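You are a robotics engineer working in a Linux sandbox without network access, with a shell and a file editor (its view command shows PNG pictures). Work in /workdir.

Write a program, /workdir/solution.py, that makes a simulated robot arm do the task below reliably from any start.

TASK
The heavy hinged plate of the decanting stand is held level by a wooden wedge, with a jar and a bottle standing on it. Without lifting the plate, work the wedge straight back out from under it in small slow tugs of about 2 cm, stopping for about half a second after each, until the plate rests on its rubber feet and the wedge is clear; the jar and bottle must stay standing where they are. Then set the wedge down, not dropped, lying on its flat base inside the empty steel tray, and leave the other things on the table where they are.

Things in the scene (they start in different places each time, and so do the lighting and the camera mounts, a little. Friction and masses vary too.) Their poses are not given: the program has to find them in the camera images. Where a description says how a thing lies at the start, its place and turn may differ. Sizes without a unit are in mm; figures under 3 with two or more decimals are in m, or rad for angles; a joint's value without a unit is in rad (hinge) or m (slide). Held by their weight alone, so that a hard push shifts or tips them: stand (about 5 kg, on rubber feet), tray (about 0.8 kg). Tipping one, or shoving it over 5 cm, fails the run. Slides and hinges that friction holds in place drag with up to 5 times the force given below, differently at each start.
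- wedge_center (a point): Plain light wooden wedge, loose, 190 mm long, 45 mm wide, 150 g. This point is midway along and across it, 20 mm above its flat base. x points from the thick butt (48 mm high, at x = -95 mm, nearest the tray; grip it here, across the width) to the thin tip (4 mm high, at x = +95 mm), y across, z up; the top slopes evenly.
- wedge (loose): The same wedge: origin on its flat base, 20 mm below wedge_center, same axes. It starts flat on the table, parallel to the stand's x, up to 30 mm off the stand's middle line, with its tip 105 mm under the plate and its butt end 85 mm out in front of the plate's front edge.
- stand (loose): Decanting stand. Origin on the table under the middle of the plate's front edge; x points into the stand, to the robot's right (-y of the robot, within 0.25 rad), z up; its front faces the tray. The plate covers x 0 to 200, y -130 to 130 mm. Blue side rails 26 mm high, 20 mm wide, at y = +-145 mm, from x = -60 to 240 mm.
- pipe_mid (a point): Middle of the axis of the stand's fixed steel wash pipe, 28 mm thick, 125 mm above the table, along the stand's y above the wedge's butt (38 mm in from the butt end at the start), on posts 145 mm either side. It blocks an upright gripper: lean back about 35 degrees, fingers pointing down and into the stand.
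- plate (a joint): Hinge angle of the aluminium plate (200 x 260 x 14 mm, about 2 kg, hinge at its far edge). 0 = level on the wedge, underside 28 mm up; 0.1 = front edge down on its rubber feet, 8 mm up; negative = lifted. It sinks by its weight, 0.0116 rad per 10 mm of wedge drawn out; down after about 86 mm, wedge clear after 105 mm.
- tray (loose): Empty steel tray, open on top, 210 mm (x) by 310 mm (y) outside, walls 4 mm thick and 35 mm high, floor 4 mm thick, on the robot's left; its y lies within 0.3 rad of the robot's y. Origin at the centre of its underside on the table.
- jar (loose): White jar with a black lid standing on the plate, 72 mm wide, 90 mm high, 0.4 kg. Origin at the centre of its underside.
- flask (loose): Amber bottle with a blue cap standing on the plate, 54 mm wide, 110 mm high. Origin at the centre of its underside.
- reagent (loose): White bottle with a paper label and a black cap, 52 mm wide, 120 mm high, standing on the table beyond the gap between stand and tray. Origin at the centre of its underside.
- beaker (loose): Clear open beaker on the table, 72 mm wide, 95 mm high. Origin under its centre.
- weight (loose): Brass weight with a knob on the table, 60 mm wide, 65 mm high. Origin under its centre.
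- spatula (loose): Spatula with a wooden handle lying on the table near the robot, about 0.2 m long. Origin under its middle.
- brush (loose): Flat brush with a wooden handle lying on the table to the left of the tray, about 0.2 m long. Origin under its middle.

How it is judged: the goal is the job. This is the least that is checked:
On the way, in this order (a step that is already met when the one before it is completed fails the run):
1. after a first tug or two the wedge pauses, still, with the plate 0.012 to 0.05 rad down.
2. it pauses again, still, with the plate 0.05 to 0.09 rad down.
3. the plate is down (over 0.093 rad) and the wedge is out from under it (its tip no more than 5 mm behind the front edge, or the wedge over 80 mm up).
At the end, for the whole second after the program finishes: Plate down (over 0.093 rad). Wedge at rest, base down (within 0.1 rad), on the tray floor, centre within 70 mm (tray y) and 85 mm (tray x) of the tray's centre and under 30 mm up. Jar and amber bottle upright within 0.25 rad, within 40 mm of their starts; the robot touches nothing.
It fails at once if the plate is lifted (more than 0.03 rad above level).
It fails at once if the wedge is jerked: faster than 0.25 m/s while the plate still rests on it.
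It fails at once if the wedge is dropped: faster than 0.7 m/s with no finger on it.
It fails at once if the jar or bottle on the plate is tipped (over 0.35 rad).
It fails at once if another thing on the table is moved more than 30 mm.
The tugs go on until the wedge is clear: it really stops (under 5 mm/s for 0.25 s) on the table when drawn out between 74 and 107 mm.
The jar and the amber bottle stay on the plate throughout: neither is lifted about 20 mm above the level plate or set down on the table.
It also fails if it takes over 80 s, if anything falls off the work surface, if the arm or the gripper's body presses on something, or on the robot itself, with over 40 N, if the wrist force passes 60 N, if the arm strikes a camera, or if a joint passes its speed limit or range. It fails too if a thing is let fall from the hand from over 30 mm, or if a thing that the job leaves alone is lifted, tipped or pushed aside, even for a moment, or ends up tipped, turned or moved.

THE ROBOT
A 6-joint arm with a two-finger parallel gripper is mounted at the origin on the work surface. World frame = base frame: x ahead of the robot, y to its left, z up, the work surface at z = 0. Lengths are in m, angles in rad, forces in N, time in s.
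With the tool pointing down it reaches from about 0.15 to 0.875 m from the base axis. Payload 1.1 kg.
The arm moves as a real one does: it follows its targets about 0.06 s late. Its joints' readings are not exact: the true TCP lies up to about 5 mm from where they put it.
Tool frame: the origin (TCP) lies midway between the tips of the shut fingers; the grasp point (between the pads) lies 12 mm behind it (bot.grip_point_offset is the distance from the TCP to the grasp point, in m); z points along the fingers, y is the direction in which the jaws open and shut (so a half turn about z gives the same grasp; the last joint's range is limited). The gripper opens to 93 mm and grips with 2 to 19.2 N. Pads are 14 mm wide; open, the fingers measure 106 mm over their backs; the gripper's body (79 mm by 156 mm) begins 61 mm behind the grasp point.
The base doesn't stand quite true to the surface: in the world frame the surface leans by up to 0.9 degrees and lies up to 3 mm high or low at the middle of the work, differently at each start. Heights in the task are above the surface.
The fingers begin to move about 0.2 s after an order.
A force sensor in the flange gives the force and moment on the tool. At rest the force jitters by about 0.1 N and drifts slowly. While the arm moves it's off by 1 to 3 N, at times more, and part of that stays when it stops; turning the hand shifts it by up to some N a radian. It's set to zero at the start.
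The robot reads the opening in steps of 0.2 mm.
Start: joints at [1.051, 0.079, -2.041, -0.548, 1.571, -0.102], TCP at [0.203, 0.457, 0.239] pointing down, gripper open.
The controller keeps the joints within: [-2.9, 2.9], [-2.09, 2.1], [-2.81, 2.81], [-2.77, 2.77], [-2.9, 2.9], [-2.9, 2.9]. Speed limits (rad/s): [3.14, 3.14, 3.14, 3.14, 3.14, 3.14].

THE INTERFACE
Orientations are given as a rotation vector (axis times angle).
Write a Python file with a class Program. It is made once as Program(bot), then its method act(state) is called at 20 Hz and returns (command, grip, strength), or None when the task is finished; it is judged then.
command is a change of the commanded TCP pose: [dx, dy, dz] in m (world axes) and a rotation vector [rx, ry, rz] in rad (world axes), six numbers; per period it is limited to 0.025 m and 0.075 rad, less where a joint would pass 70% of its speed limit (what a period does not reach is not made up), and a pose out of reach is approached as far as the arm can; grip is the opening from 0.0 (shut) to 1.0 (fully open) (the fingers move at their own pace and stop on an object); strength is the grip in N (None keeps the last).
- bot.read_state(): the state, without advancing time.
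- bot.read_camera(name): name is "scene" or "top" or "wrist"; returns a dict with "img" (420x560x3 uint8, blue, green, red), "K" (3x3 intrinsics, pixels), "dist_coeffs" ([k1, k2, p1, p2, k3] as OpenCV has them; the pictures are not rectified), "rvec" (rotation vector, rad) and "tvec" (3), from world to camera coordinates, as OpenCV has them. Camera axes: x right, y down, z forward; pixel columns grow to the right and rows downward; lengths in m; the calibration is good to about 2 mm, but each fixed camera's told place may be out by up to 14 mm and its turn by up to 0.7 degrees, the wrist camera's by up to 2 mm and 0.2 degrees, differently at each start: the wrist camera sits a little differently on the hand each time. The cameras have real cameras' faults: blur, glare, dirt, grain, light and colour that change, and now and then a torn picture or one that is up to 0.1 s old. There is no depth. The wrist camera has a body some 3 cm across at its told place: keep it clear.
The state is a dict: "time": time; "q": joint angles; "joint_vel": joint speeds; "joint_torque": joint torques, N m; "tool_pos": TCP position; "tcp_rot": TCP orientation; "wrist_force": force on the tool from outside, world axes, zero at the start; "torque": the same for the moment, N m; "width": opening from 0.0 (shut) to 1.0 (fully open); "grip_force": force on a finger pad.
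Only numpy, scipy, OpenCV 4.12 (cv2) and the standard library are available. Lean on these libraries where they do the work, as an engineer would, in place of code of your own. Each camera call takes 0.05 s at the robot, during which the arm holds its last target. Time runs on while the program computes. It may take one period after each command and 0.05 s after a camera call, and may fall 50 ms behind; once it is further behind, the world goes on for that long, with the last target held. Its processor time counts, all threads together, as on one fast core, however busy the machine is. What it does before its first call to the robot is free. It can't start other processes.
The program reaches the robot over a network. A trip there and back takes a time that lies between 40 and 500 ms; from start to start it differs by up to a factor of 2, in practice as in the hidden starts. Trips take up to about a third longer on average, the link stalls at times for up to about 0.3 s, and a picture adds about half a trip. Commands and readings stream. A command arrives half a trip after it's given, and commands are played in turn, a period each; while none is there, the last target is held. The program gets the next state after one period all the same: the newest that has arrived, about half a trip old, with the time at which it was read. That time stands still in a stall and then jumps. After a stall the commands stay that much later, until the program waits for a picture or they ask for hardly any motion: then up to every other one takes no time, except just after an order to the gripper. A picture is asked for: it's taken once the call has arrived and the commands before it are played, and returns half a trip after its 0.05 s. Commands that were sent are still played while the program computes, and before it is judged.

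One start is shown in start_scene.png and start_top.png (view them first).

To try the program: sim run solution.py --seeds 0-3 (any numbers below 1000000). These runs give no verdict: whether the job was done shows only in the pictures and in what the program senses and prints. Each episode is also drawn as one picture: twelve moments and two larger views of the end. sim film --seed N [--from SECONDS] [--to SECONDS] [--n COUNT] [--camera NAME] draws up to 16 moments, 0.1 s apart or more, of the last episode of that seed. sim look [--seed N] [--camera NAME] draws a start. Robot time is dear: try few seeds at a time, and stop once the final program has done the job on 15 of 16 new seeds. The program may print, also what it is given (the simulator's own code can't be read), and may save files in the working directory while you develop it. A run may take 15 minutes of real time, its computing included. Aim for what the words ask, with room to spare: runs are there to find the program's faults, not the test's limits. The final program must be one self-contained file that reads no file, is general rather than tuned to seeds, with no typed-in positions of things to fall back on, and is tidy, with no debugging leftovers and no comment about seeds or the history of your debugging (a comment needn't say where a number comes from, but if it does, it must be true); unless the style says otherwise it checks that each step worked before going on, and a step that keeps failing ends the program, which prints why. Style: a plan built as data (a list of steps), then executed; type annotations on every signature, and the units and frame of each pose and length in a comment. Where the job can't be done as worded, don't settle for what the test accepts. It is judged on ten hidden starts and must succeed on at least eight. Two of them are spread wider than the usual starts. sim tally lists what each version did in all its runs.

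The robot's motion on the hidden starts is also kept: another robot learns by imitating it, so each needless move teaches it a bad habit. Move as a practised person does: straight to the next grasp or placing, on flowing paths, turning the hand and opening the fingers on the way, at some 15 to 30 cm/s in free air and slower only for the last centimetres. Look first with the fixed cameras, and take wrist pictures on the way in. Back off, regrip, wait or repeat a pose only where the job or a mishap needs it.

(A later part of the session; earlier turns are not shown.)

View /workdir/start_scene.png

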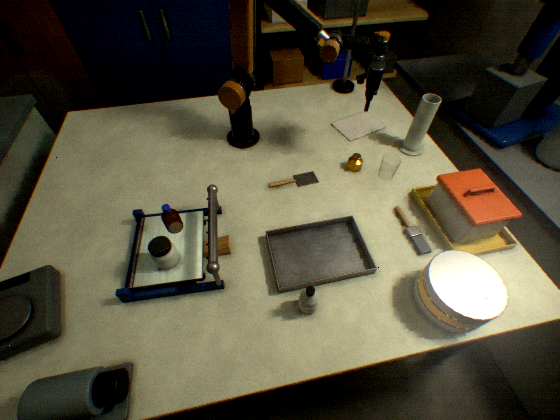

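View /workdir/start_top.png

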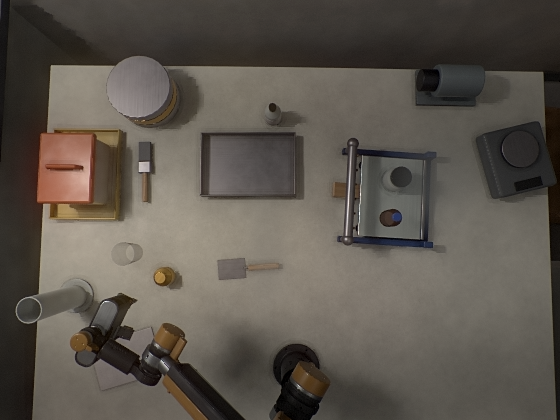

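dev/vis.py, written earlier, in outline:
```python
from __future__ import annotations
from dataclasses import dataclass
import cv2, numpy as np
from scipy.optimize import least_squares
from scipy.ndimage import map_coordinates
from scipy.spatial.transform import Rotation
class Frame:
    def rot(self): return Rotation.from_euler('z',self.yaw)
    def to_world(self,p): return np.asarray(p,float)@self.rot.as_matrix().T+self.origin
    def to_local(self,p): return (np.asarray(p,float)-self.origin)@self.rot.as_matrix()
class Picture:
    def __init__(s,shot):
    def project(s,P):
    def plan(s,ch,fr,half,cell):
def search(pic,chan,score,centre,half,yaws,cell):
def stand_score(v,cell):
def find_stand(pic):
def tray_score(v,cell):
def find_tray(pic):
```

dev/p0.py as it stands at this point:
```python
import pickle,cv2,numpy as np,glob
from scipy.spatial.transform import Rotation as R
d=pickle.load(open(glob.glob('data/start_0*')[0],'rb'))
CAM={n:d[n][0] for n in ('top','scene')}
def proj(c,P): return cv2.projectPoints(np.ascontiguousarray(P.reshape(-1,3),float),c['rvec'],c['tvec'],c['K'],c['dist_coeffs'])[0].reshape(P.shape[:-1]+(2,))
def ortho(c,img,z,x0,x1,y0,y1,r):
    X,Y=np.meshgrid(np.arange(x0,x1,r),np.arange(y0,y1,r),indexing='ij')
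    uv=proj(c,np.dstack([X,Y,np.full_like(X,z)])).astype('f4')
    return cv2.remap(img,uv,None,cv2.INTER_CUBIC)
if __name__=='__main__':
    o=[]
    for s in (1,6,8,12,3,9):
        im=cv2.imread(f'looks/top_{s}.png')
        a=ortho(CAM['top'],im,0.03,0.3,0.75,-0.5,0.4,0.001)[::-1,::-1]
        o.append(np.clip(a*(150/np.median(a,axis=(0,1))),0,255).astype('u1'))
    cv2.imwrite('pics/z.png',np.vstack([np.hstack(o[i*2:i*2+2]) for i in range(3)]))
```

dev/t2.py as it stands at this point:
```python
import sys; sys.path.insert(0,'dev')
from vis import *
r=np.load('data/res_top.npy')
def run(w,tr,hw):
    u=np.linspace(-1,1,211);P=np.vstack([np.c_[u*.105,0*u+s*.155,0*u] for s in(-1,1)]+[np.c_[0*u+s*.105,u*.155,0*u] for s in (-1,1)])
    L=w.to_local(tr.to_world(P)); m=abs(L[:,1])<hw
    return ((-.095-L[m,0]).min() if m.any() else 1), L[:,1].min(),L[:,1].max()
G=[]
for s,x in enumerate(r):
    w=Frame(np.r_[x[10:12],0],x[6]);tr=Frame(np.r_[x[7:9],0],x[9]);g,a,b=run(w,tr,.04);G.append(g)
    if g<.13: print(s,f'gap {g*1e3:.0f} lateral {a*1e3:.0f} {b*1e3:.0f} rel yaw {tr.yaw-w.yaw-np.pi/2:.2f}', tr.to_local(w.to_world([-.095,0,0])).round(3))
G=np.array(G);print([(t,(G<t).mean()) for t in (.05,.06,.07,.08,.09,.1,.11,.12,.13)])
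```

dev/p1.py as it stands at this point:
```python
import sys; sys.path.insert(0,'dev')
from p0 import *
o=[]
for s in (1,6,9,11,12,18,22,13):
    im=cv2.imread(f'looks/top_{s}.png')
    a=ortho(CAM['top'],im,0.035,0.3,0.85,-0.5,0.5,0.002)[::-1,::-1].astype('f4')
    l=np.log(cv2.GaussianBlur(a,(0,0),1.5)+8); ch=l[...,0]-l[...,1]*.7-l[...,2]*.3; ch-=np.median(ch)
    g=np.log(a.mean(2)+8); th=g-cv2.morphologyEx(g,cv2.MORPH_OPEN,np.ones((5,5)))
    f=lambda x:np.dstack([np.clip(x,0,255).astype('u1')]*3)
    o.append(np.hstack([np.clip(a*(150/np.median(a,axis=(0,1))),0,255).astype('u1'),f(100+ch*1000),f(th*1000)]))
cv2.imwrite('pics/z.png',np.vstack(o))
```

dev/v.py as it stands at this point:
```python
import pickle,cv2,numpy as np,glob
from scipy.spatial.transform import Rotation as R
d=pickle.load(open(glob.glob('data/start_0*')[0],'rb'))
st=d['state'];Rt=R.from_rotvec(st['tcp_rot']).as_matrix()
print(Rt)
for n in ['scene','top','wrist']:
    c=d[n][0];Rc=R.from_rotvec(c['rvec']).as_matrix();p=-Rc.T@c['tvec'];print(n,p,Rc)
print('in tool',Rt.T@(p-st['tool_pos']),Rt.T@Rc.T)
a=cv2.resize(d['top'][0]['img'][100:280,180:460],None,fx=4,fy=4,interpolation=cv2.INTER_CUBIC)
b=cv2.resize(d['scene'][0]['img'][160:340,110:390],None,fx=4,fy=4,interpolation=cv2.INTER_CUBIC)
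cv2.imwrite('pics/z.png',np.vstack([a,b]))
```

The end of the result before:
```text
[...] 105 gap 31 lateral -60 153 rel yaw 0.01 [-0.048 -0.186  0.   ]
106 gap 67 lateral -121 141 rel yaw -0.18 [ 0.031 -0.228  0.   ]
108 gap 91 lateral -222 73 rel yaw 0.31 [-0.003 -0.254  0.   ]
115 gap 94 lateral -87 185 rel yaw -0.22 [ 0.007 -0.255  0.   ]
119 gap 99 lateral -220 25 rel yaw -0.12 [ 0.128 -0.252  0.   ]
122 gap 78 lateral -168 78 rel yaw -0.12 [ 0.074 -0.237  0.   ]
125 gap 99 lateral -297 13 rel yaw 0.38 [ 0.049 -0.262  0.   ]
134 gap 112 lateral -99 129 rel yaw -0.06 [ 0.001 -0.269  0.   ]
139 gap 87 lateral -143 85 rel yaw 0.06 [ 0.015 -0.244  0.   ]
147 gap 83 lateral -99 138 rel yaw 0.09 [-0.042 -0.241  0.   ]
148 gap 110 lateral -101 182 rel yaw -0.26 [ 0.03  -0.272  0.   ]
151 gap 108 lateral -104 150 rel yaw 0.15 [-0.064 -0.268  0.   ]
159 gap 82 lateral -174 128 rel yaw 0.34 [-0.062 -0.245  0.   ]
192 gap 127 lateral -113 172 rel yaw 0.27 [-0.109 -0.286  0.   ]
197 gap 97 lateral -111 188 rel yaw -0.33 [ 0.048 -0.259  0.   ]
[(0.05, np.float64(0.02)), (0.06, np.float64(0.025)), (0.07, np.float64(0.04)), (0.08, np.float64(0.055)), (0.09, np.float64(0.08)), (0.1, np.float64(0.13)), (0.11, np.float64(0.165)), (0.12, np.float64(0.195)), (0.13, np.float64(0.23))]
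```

```bash
cd /workdir; cat > dev/t3.py <<'E'
import sys; sys.path.insert(0,'dev')
from vis import *; from p0 import CAM
r=np.load('data/res_top.npy')
o=[];P=[]
for s,x in enumerate(r):
    im=cv2.imread(f'looks/top_{s}.png');p=Picture({**CAM['top'],'img':im})
    fr=Frame(np.array([.78,.08,.118]),0);c=.002
    v=p.plan(p.grey,fr,(.13,.17),c)
    w=Frame(np.r_[x[10:12],0],x[6]);tr=Frame(np.r_[x[7:9],0],x[9]);st=Frame(np.r_[x[4:6],0],x[6])
    k=cv2.morphologyEx(cv2.GaussianBlur(v,(0,0),2.5),cv2.MORPH_BLACKHAT,cv2.getStructuringElement(cv2.MORPH_ELLIPSE,(21,21)))
    k=cv2.morphologyEx(k,cv2.MORPH_OPEN,cv2.getStructuringElement(cv2.MORPH_ELLIPSE,(9,9)))
    k=cv2.GaussianBlur(k,(0,0),2)
    X,Y=np.meshgrid(np.arange(-65,66)*c,np.arange(-85,86)*c,indexing='ij');W=fr.to_world(np.dstack([X,Y,0*X]))
    L=st.to_local(W);k[(L[...,0]>-.075)&(abs(L[...,1])<.175)]=0
    ij=np.unravel_index(k.argmax(),k.shape);q=W[ij];l=w.to_local(q);P.append([*q[:2],l[0]+.095,l[1],k.max()])
    if l[1]<.125:
        print(s,q.round(3),'behind butt %.0f lateral %.0f'%(-(l[0]+.095)*1e3,l[1]*1e3),round(k.max(),2))
        cv2.circle(im,tuple(p.project(q).astype(int)),2,(0,0,255),-1)
        cv2.line(im,*[tuple(u) for u in p.project(w.to_world([[-.095,0,0],[-.35,0,0]])).astype(int)],(0,255,0))
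        im=cv2.resize(im[70:230,220:400],None,fx=2,fy=2);cv2.putText(im,str(s),(2,20),0,.6,(0,255,255));o.append(im)
P=np.array(P);np.save('data/reag.npy',P);print(np.percentile(P,[0,2,50,98,100],axis=0).round(3))
o=o[:20];o+=[o[0]*0]*(-len(o)%4);cv2.imwrite('pics/z.png',np.vstack([np.hstack(o[i:i+4]) for i in range(0,len(o),4)]))
E
python3 dev/t3.py
```

View /workdir/pics/z.png

```text
0 [0.802 0.01  0.118] behind butt 109 lateral 69 0.82
4 [0.768 0.044 0.118] behind butt 159 lateral 116 0.64
10 [0.86  0.06  0.118] behind butt 192 lateral 121 0.77
119 [ 0.83  -0.006  0.118] behind butt 155 lateral 119 0.74
122 [0.84  0.016 0.118] behind butt 111 lateral 115 0.77
131 [0.804 0.01  0.118] behind butt 227 lateral 105 0.85
[[ 0.682 -0.034 -0.349  0.069  0.294]
 [ 0.768 -0.026 -0.317  0.119  0.452]
 [ 0.817  0.036 -0.159  0.279  0.73 ]
 [ 0.87   0.094 -0.006  0.429  0.919]
 [ 0.87   0.186  0.045  0.454  0.983]]
```

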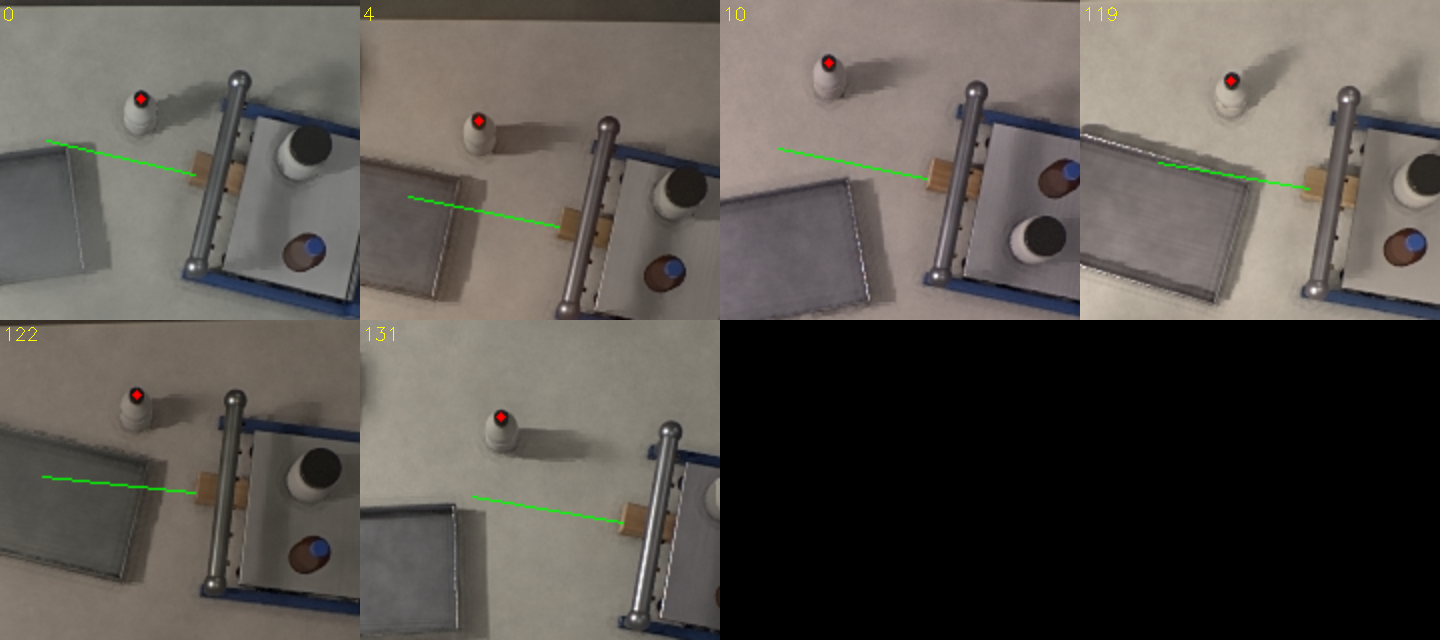

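```bash
cd /workdir; cat dev/vis.py > dev/ex1.py; cat >> dev/ex1.py <<'E'
import pickle,time
def hand(fr,p,lean): return fr.to_world(p), fr.rot*Rotation.from_euler('y',np.pi-lean)
class Program:
    def __init__(s,bot): s.bot=bot; s.g=s.run(); s.log=[]; s.d={}
    def act(s,st):
        s.st=st; c=next(s.g,None)
        s.log.append((st,None if c is None else s.pos.copy()))
        if c is None:
            s.d['log']=s.log; pickle.dump(s.d,open(f'/workdir/data/ex1_{int(time.time()*10)}.pkl','wb')); return None
        return c,1.0,None
    def move(s,wps):
        K=[np.r_[s.pos,0,0,0]];T=[0];R0=s.rot
        for (p,r),v in wps:
            K.append(np.r_[p,(r*R0.inv()).as_rotvec()]);d=K[-1]-K[-2];T.append(T[-1]+max(np.linalg.norm(d[:3])/v,np.linalg.norm(d[3:])/.7))
        K=np.array(K);w=np.hanning(12)[1:-1];w/=w.sum();t=np.arange(-9,T[-1]/.05+11)*.05
        for k in np.stack([np.convolve(np.interp(t,T,c),w,'valid') for c in K.T],1):
            r=Rotation.from_rotvec(k[3:])*R0;c=np.r_[k[:3]-s.pos,(r*s.rot.inv()).as_rotvec()];s.pos,s.rot=k[:3],r;yield c
    def run(s):
        s.pos=s.st['tool_pos'].copy();s.rot=Rotation.from_rotvec(s.st['tcp_rot'])
        s.d['top']=s.bot.read_camera('top');s.d['scene']=s.bot.read_camera('scene');p=Picture(s.d['top'])
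        _,st=find_stand(p);_,w=find_wedge(p,st);s.d['w']=(w.origin,w.yaw);s.d['wrist']=[]
        for q,l in (([-.095-.11,0,.11],.62),([-.095-.06,0,.07],.62),([-.095-.05,0,.09],.45)):
            yield from s.move([(hand(w,q,l),.27)])
            for k in range(2): s.d['wrist'].append(s.bot.read_camera('wrist'))
            for k in range(6): yield np.zeros(6)
            print(s.st['time'],s.st['q'].round(2),(s.st['tool_pos']-s.pos).round(4),(Rotation.from_rotvec(s.st['tcp_rot'])*s.rot.inv()).as_rotvec().round(4),s.st['wrist_force'].round(2))
        s.d['top2']=s.bot.read_camera('top');s.d['scene2']=s.bot.read_camera('scene')
E
sim run dev/ex1.py --seeds 6-7; ls pics data
python3 - <<'E'
import pickle,glob,cv2,numpy as np
o=[]
for f in sorted(glob.glob('data/ex1*')):
    d=pickle.load(open(f,'rb'));o.append(np.hstack([c['img'] for c in d['wrist'][::2]]))
    o.append(np.hstack([d['top2']['img'],d['scene2']['img'],cv2.resize(d['scene2']['img'][170:310,170:357],(560,420))]))
cv2.imwrite('pics/z.png',np.vstack(o))
E
```

View /workdir/pics/z.png

```text
seed 6: ran (9.98 s)
  peaks (forces smoothed over 0.04 s; joint_speed as a share of its limit): {'wrist_N': 1.77, 'joint_speed': 0.2}
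  printed:
    4.4667 [ 0.16  0.63 -1.72 -0.64  0.97 -1.32] [0.0003 0.0007 0.0008] [ 0.0023 -0.0002  0.0004] [-1.72 -1.54 -1.77]
    6.2333 [ 0.08  0.7  -1.78 -0.82  0.96 -1.41] [0.0003 0.0006 0.0006] [ 0.0023 -0.0002  0.0001] [-1.58 -0.88 -1.7 ]
    7.975 [ 0.02  0.63 -1.8  -0.83  1.12 -1.5 ] [0.0004 0.0008 0.0012] [ 0.0022 -0.0009  0.0005] [-1.76 -0.84 -1.36]
seed 7: ran (9.11 s)
  peaks (forces smoothed over 0.04 s; joint_speed as a share of its limit): {'wrist_N': 2.13, 'joint_speed': 0.22}
  printed:
    4.075 [ 0.04  0.43 -2.1  -0.84  0.96 -1.36] [0.0003 0.0008 0.0008] [ 0.0022 -0.0004  0.0007] [-0.56  1.13 -1.38]
    5.65 [-0.06  0.54 -2.15 -1.07  0.95 -1.48] [0.0003 0.0005 0.0007] [ 0.0022 -0.0004  0.0001] [-0.67  1.11 -1.1 ]
    7.25 [-0.13  0.46 -2.16 -1.05  1.12 -1.57] [0.0004 0.0007 0.001 ] [ 0.0021 -0.0009  0.0005] [ 0.01  1.07 -0.83]
seed 6 drawn, picture: /workdir/pics/film_3_6.png
seed 7 drawn, picture: /workdir/pics/film_3_7.png
2 run
data:
ex1_17992246991.pkl
ex1_17992246996.pkl
reag.npy
res_scene.npy
res_top.npy
start_0_861.pkl

pics:
d_scene0.png
d_scene1.png
d_top0.png
d_top1.png
d_top2.png
d_top3.png
d_top4.png
film_3_6.png
film_3_7.png
look_1.png
look_2.png
m_scene.png
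m_top.png
z.png
```

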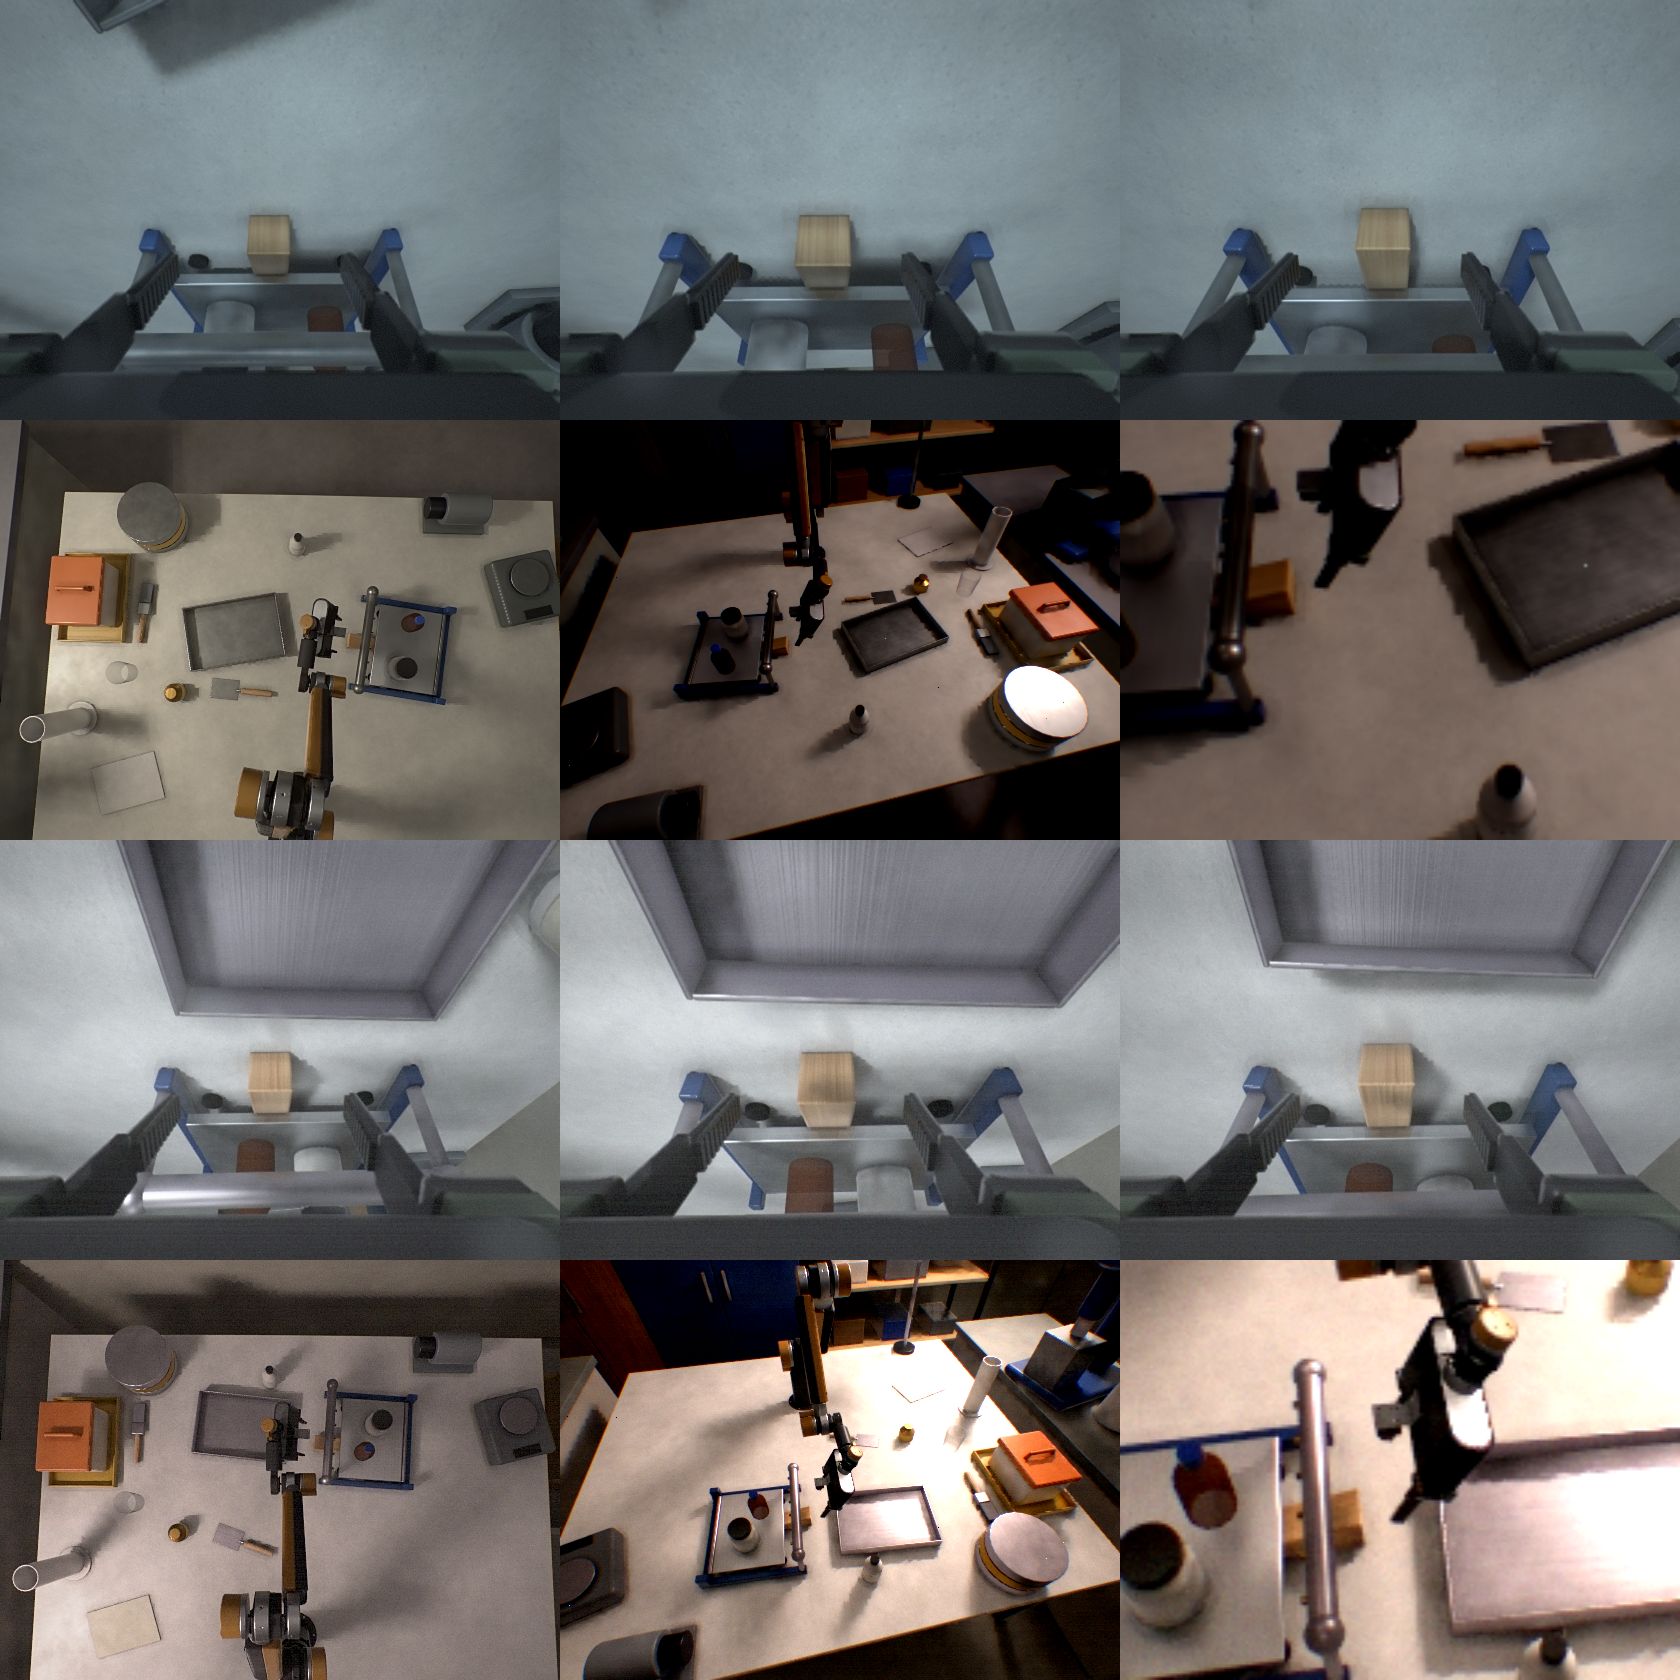

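```bash
cd /workdir; cat > dev/t4.py <<'E'
import sys,pickle,glob; sys.path.insert(0,'dev')
from vis import *
o=[]
for f in sorted(glob.glob('data/ex1*')):
    d=pickle.load(open(f,'rb'));st=d['log'][-1][0];R=Rotation.from_rotvec(st['tcp_rot']);row=[]
    for n in ('scene2','top2'):
        p=Picture(d[n]);c=p.project(st['tool_pos']+R.apply([0,0,-.08])).astype(int);k=8
        im=cv2.resize(d[n]['img'][c[1]-50:c[1]+50,c[0]-50:c[0]+50],None,fx=k,fy=k,interpolation=cv2.INTER_CUBIC);im=(255*(im/255)**.6).astype('u1')
        for x in np.arange(-.08,.041,.02):
            for z in np.arange(-.16,.001,.02):
                u=(p.project(st['tool_pos']+R.apply([x,0,z]))-c+50.5)*k
                cv2.circle(im,tuple(u.astype(int)),3,(0,0,255) if abs(x)<1e-6 else (0,200,0),-1)
        for y in (-.0465,.0465): cv2.circle(im,tuple(((p.project(st['tool_pos']+R.apply([0,y,0]))-c+50.5)*k).astype(int)),4,(255,0,0),-1)
        row.append(im)
    o.append(np.hstack(row))
cv2.imwrite('pics/z.png',np.vstack(o))
E
python3 dev/t4.py
```

View /workdir/pics/z.png

View /workdir/pics/film_3_6.png

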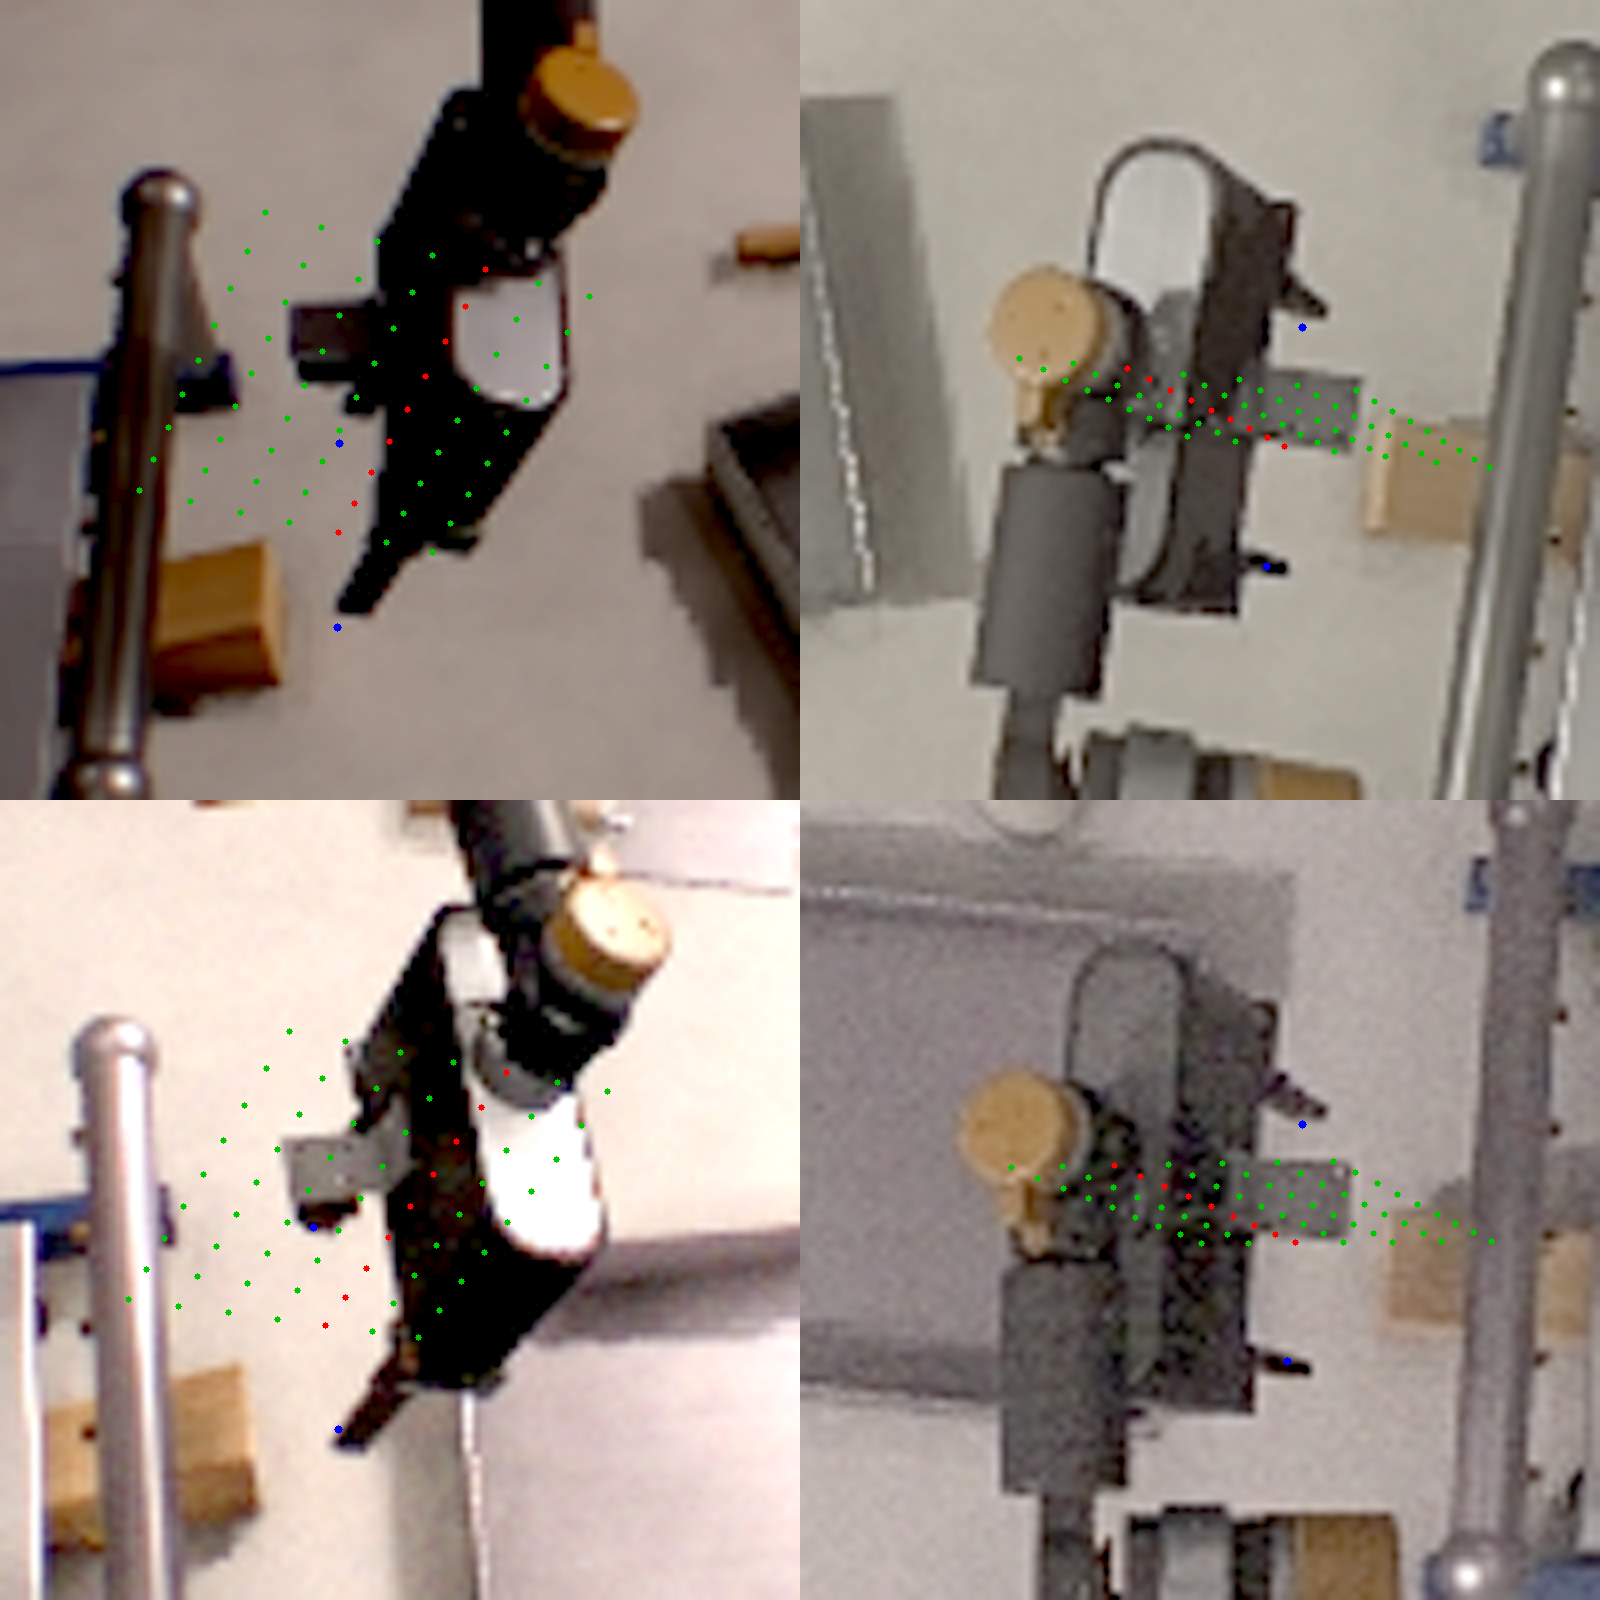

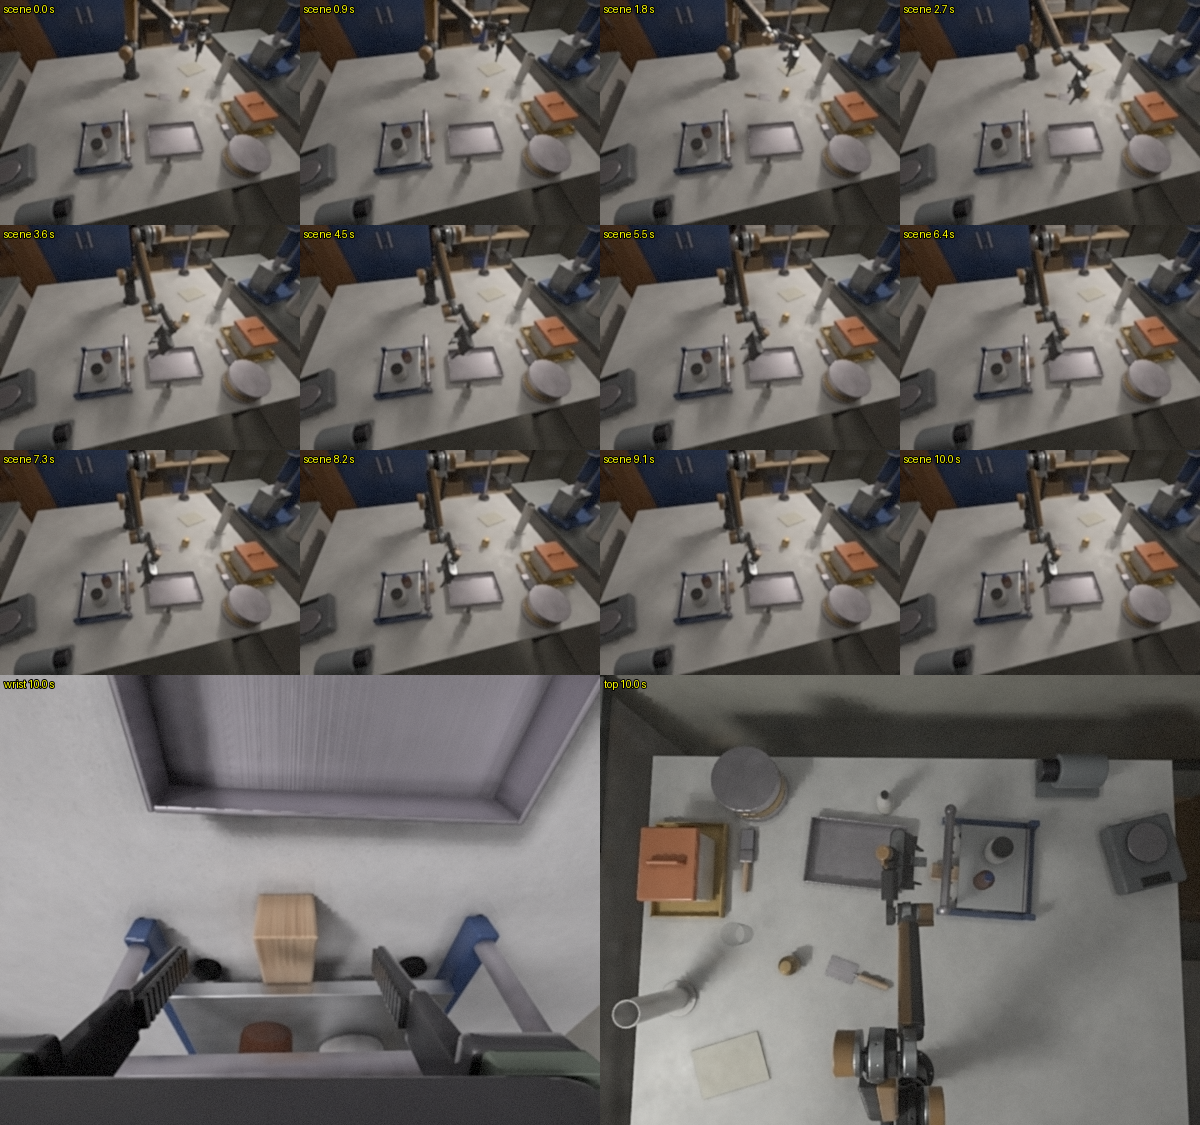

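```bash
cd /workdir; cat > dev/t5.py <<'E'
import sys,time; sys.path.insert(0,'dev')
from vis import *; from p0 import CAM
def sides(v,cell,nx,ny,f):
    out=0
    for ax,(n,m) in enumerate(((nx,ny),(ny,nx))):
        a=v if ax==0 else v.transpose(1,0,2)
        a=cv2.blur(np.ascontiguousarray(a),(m-1|1,1))
        lo,hi=f(a,1),f(a,-1)
        s=lo[:-2*n]+hi[2*n:]; h=m//2
        s=s[:,m-h:-m-h]+s[:,m+h:s.shape[1]-m+h]
        out=out+(s if ax==0 else s.T)
    return out/8
def mk(wg,wc,wr):
  def sc(v,cell):
    k=max(1,round(.003/cell))
    def f(a,sg):
        out,inn=np.roll(a,sg*k,0),np.roll(a,-sg*k,0)
        g=a[...,0]
        e=abs(out-inn)[...,0]*.5+np.maximum(2*g-out[...,0]-inn[...,0],0)*wr+np.maximum(-(2*g-out[...,0]-inn[...,0]),0)*.5
        b=cv2.blur(a,(1,3*k|1)); d=np.roll(b,sg*2*k,0)-np.roll(b,-sg*2*k,0)
        return np.sqrt(np.minimum(e,.3))+wg*np.clip(d[...,0],-.6,.6)-wc*np.clip(d[...,1],-.12,.12)
    return sides(v,cell,round(.103/cell),round(.153/cell),f)
  return sc
def ft(pic,sc):
    ch=np.dstack([pic.grey,pic.blue])
    q,f=search(pic,ch,sc,np.array([.55,.25,.035]),(.36,.38),np.arange(-.48,.49,.04),.003)
    q,f=search(pic,ch,sc,f.origin,(.118,.168),f.yaw+np.arange(-.03,.031,.01),.0015)
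    return q,Frame(f.to_world([0,0,-.035]),f.yaw)
r=np.load('data/res_top.npy');V=[(.6,2,1),(1.2,3,1),(.6,2,2)];o=[];Q=[]
for s in range(200):
    im=cv2.imread(f'looks/top_{s}.png');p=Picture({**CAM['top'],'img':im})
    F=[Frame(np.r_[r[s,7:9],0],r[s,9])]
    for v in V: q,f=ft(p,mk(*v));F.append(f);Q.append(q)
    O=np.array([f.origin for f in F]);e=np.ptp(O,axis=0).max()
    if e>.005:
        print(s,((O-O[1])[:,:2]*1e3).round().tolist())
        b=Frame(F[1].origin+[0,0,.035],F[1].yaw);a=p.plan(im,b,(.15,.2),.001);a=np.clip(a*(150/np.median(a)),0,255).astype('u1')
        for f,c in zip(F,((0,0,255),(0,255,0),(255,0,0),(0,255,255))):
            for u in b.to_local(f.to_world([[x,y,0] for x in(-.105,.105) for y in (-.155,.155)])): cv2.circle(a,(int(u[1]*1e3+200),int(u[0]*1e3+150)),2,c,-1)
        cv2.putText(a,str(s),(2,20),0,.6,(0,255,255));o.append(a)
print(len(o),np.percentile(np.reshape(Q,(200,-1)),[0,5,50],axis=0))
o=o[:24];o+=[o[0]*0]*(-len(o)%4);cv2.imwrite('pics/z.png',np.vstack([np.hstack(o[i:i+4]) for i in range(0,len(o),4)]))
E
OMP_NUM_THREADS=1 python3 dev/t5.py
```

View /workdir/pics/z.png

```text
2 [[-1.0, -0.0], [0.0, 0.0], [-4.0, -11.0], [0.0, 0.0]]
6 [[-2.0, -12.0], [0.0, 0.0], [-1.0, 0.0], [-1.0, 0.0]]
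16 [[-0.0, 4.0], [0.0, 0.0], [-1.0, -1.0], [-8.0, 2.0]]
24 [[8.0, -4.0], [0.0, 0.0], [0.0, 0.0], [0.0, 0.0]]
28 [[4.0, 1.0], [0.0, 0.0], [1.0, -4.0], [4.0, -5.0]]
32 [[-9.0, -1.0], [0.0, 0.0], [-0.0, 0.0], [-0.0, 0.0]]
34 [[11.0, 2.0], [0.0, 0.0], [1.0, 2.0], [-0.0, 1.0]]
40 [[1.0, 13.0], [0.0, 0.0], [1.0, 13.0], [0.0, 0.0]]
47 [[3.0, -1.0], [0.0, 0.0], [-3.0, -1.0], [0.0, 0.0]]
49 [[-0.0, 1.0], [0.0, 0.0], [-11.0, -4.0], [-11.0, -4.0]]
51 [[8.0, -4.0], [0.0, 0.0], [0.0, -1.0], [0.0, -1.0]]
52 [[-2.0, -3.0], [0.0, 0.0], [-3.0, -10.0], [-1.0, 0.0]]
55 [[0.0, 0.0], [0.0, 0.0], [-12.0, -3.0], [-12.0, -2.0]]
66 [[1.0, -2.0], [0.0, 0.0], [-6.0, 0.0], [0.0, 0.0]]
73 [[4.0, 11.0], [0.0, 0.0], [3.0, 12.0], [-0.0, 0.0]]
80 [[0.0, 0.0], [0.0, 0.0], [-3.0, -0.0], [3.0, 0.0]]
81 [[-3.0, -1.0], [0.0, 0.0], [-6.0, 1.0], [-1.0, 0.0]]
91 [[0.0, 0.0], [0.0, 0.0], [-10.0, -2.0], [0.0, 0.0]]
94 [[-19.0, -7.0], [0.0, 0.0], [-0.0, 0.0], [-24.0, -5.0]]
95 [[6.0, 1.0], [0.0, 0.0], [0.0, 0.0], [0.0, -0.0]]
100 [[7.0, 2.0], [0.0, 0.0], [3.0, -10.0], [0.0, 0.0]]
103 [[-4.0, -5.0], [0.0, 0.0], [-3.0, 1.0], [-5.0, 1.0]]
105 [[0.0, -35.0], [0.0, 0.0], [0.0, 0.0], [5.0, -0.0]]
110 [[4.0, -4.0], [0.0, 0.0], [3.0, -3.0], [-1.0, -0.0]]
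117 [[-1.0, -0.0], [0.0, 0.0], [-1.0, -10.0], [-1.0, 0.0]]
123 [[-3.0, 1.0], [0.0, 0.0], [-10.0, 2.0], [0.0, 1.0]]
131 [[1.0, -0.0], [0.0, 0.0], [-7.0, -0.0], [-7.0, -0.0]]
137 [[1.0, -1.0], [0.0, 0.0], [-8.0, -4.0], [1.0, -0.0]]
138 [[3.0, -0.0], [0.0, 0.0], [-2.0, -10.0], [0.0, 0.0]]
140 [[-3.0, -0.0], [0.0, 0.0], [-2.0, -13.0], [-2.0, -13.0]]
148 [[3.0, 0.0], [0.0, 0.0], [-3.0, 0.0], [3.0, -0.0]]
149 [[-1.0, -1.0], [0.0, 0.0], [-9.0, -2.0], [0.0, 0.0]]
151 [[-1.0, 9.0], [0.0, 0.0], [-2.0, 10.0], [-3.0, 13.0]]
152 [[6.0, -1.0], [0.0, 0.0], [0.0, 0.0], [0.0, 0.0]]
157 [[4.0, 3.0], [0.0, 0.0], [0.0, 0.0], [-3.0, -0.0]]
159 [[-3.0, 13.0], [0.0, 0.0], [1.0, 3.0], [-3.0, 13.0]]
160 [[8.0, 8.0], [0.0, 0.0], [0.0, 0.0], [0.0, 0.0]]
166 [[-20.0, 0.0], [0.0, 0.0], [0.0, -0.0], [0.0, 0.0]]
180 [[4.0, -13.0], [0.0, 0.0], [3.0, -12.0], [0.0, 0.0]]
190 [[-0.0, -1.0], [0.0, 0.0], [-2.0, -9.0], [0.0, 0.0]]
191 [[-13.0, -1.0], [0.0, 0.0], [-3.0, -2.0], [0.0, -1.0]]
192 [[-4.0, -6.0], [0.0, 0.0], [0.0, 0.0], [1.0, -0.0]]
197 [[0.0, 0.0], [0.0, 0.0], [-3.0, -10.0], [-3.0, -10.0]]
198 [[-1.0, 0.0], [0.0, 0.0], [-2.0, -9.0], [-0.0, 0.0]]
44 [[0.59172881 0.70107615 0.61500406]
 [0.6379323  0.75607742 0.65416295]
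 [0.75754988 0.96654028 0.77278715]]
```

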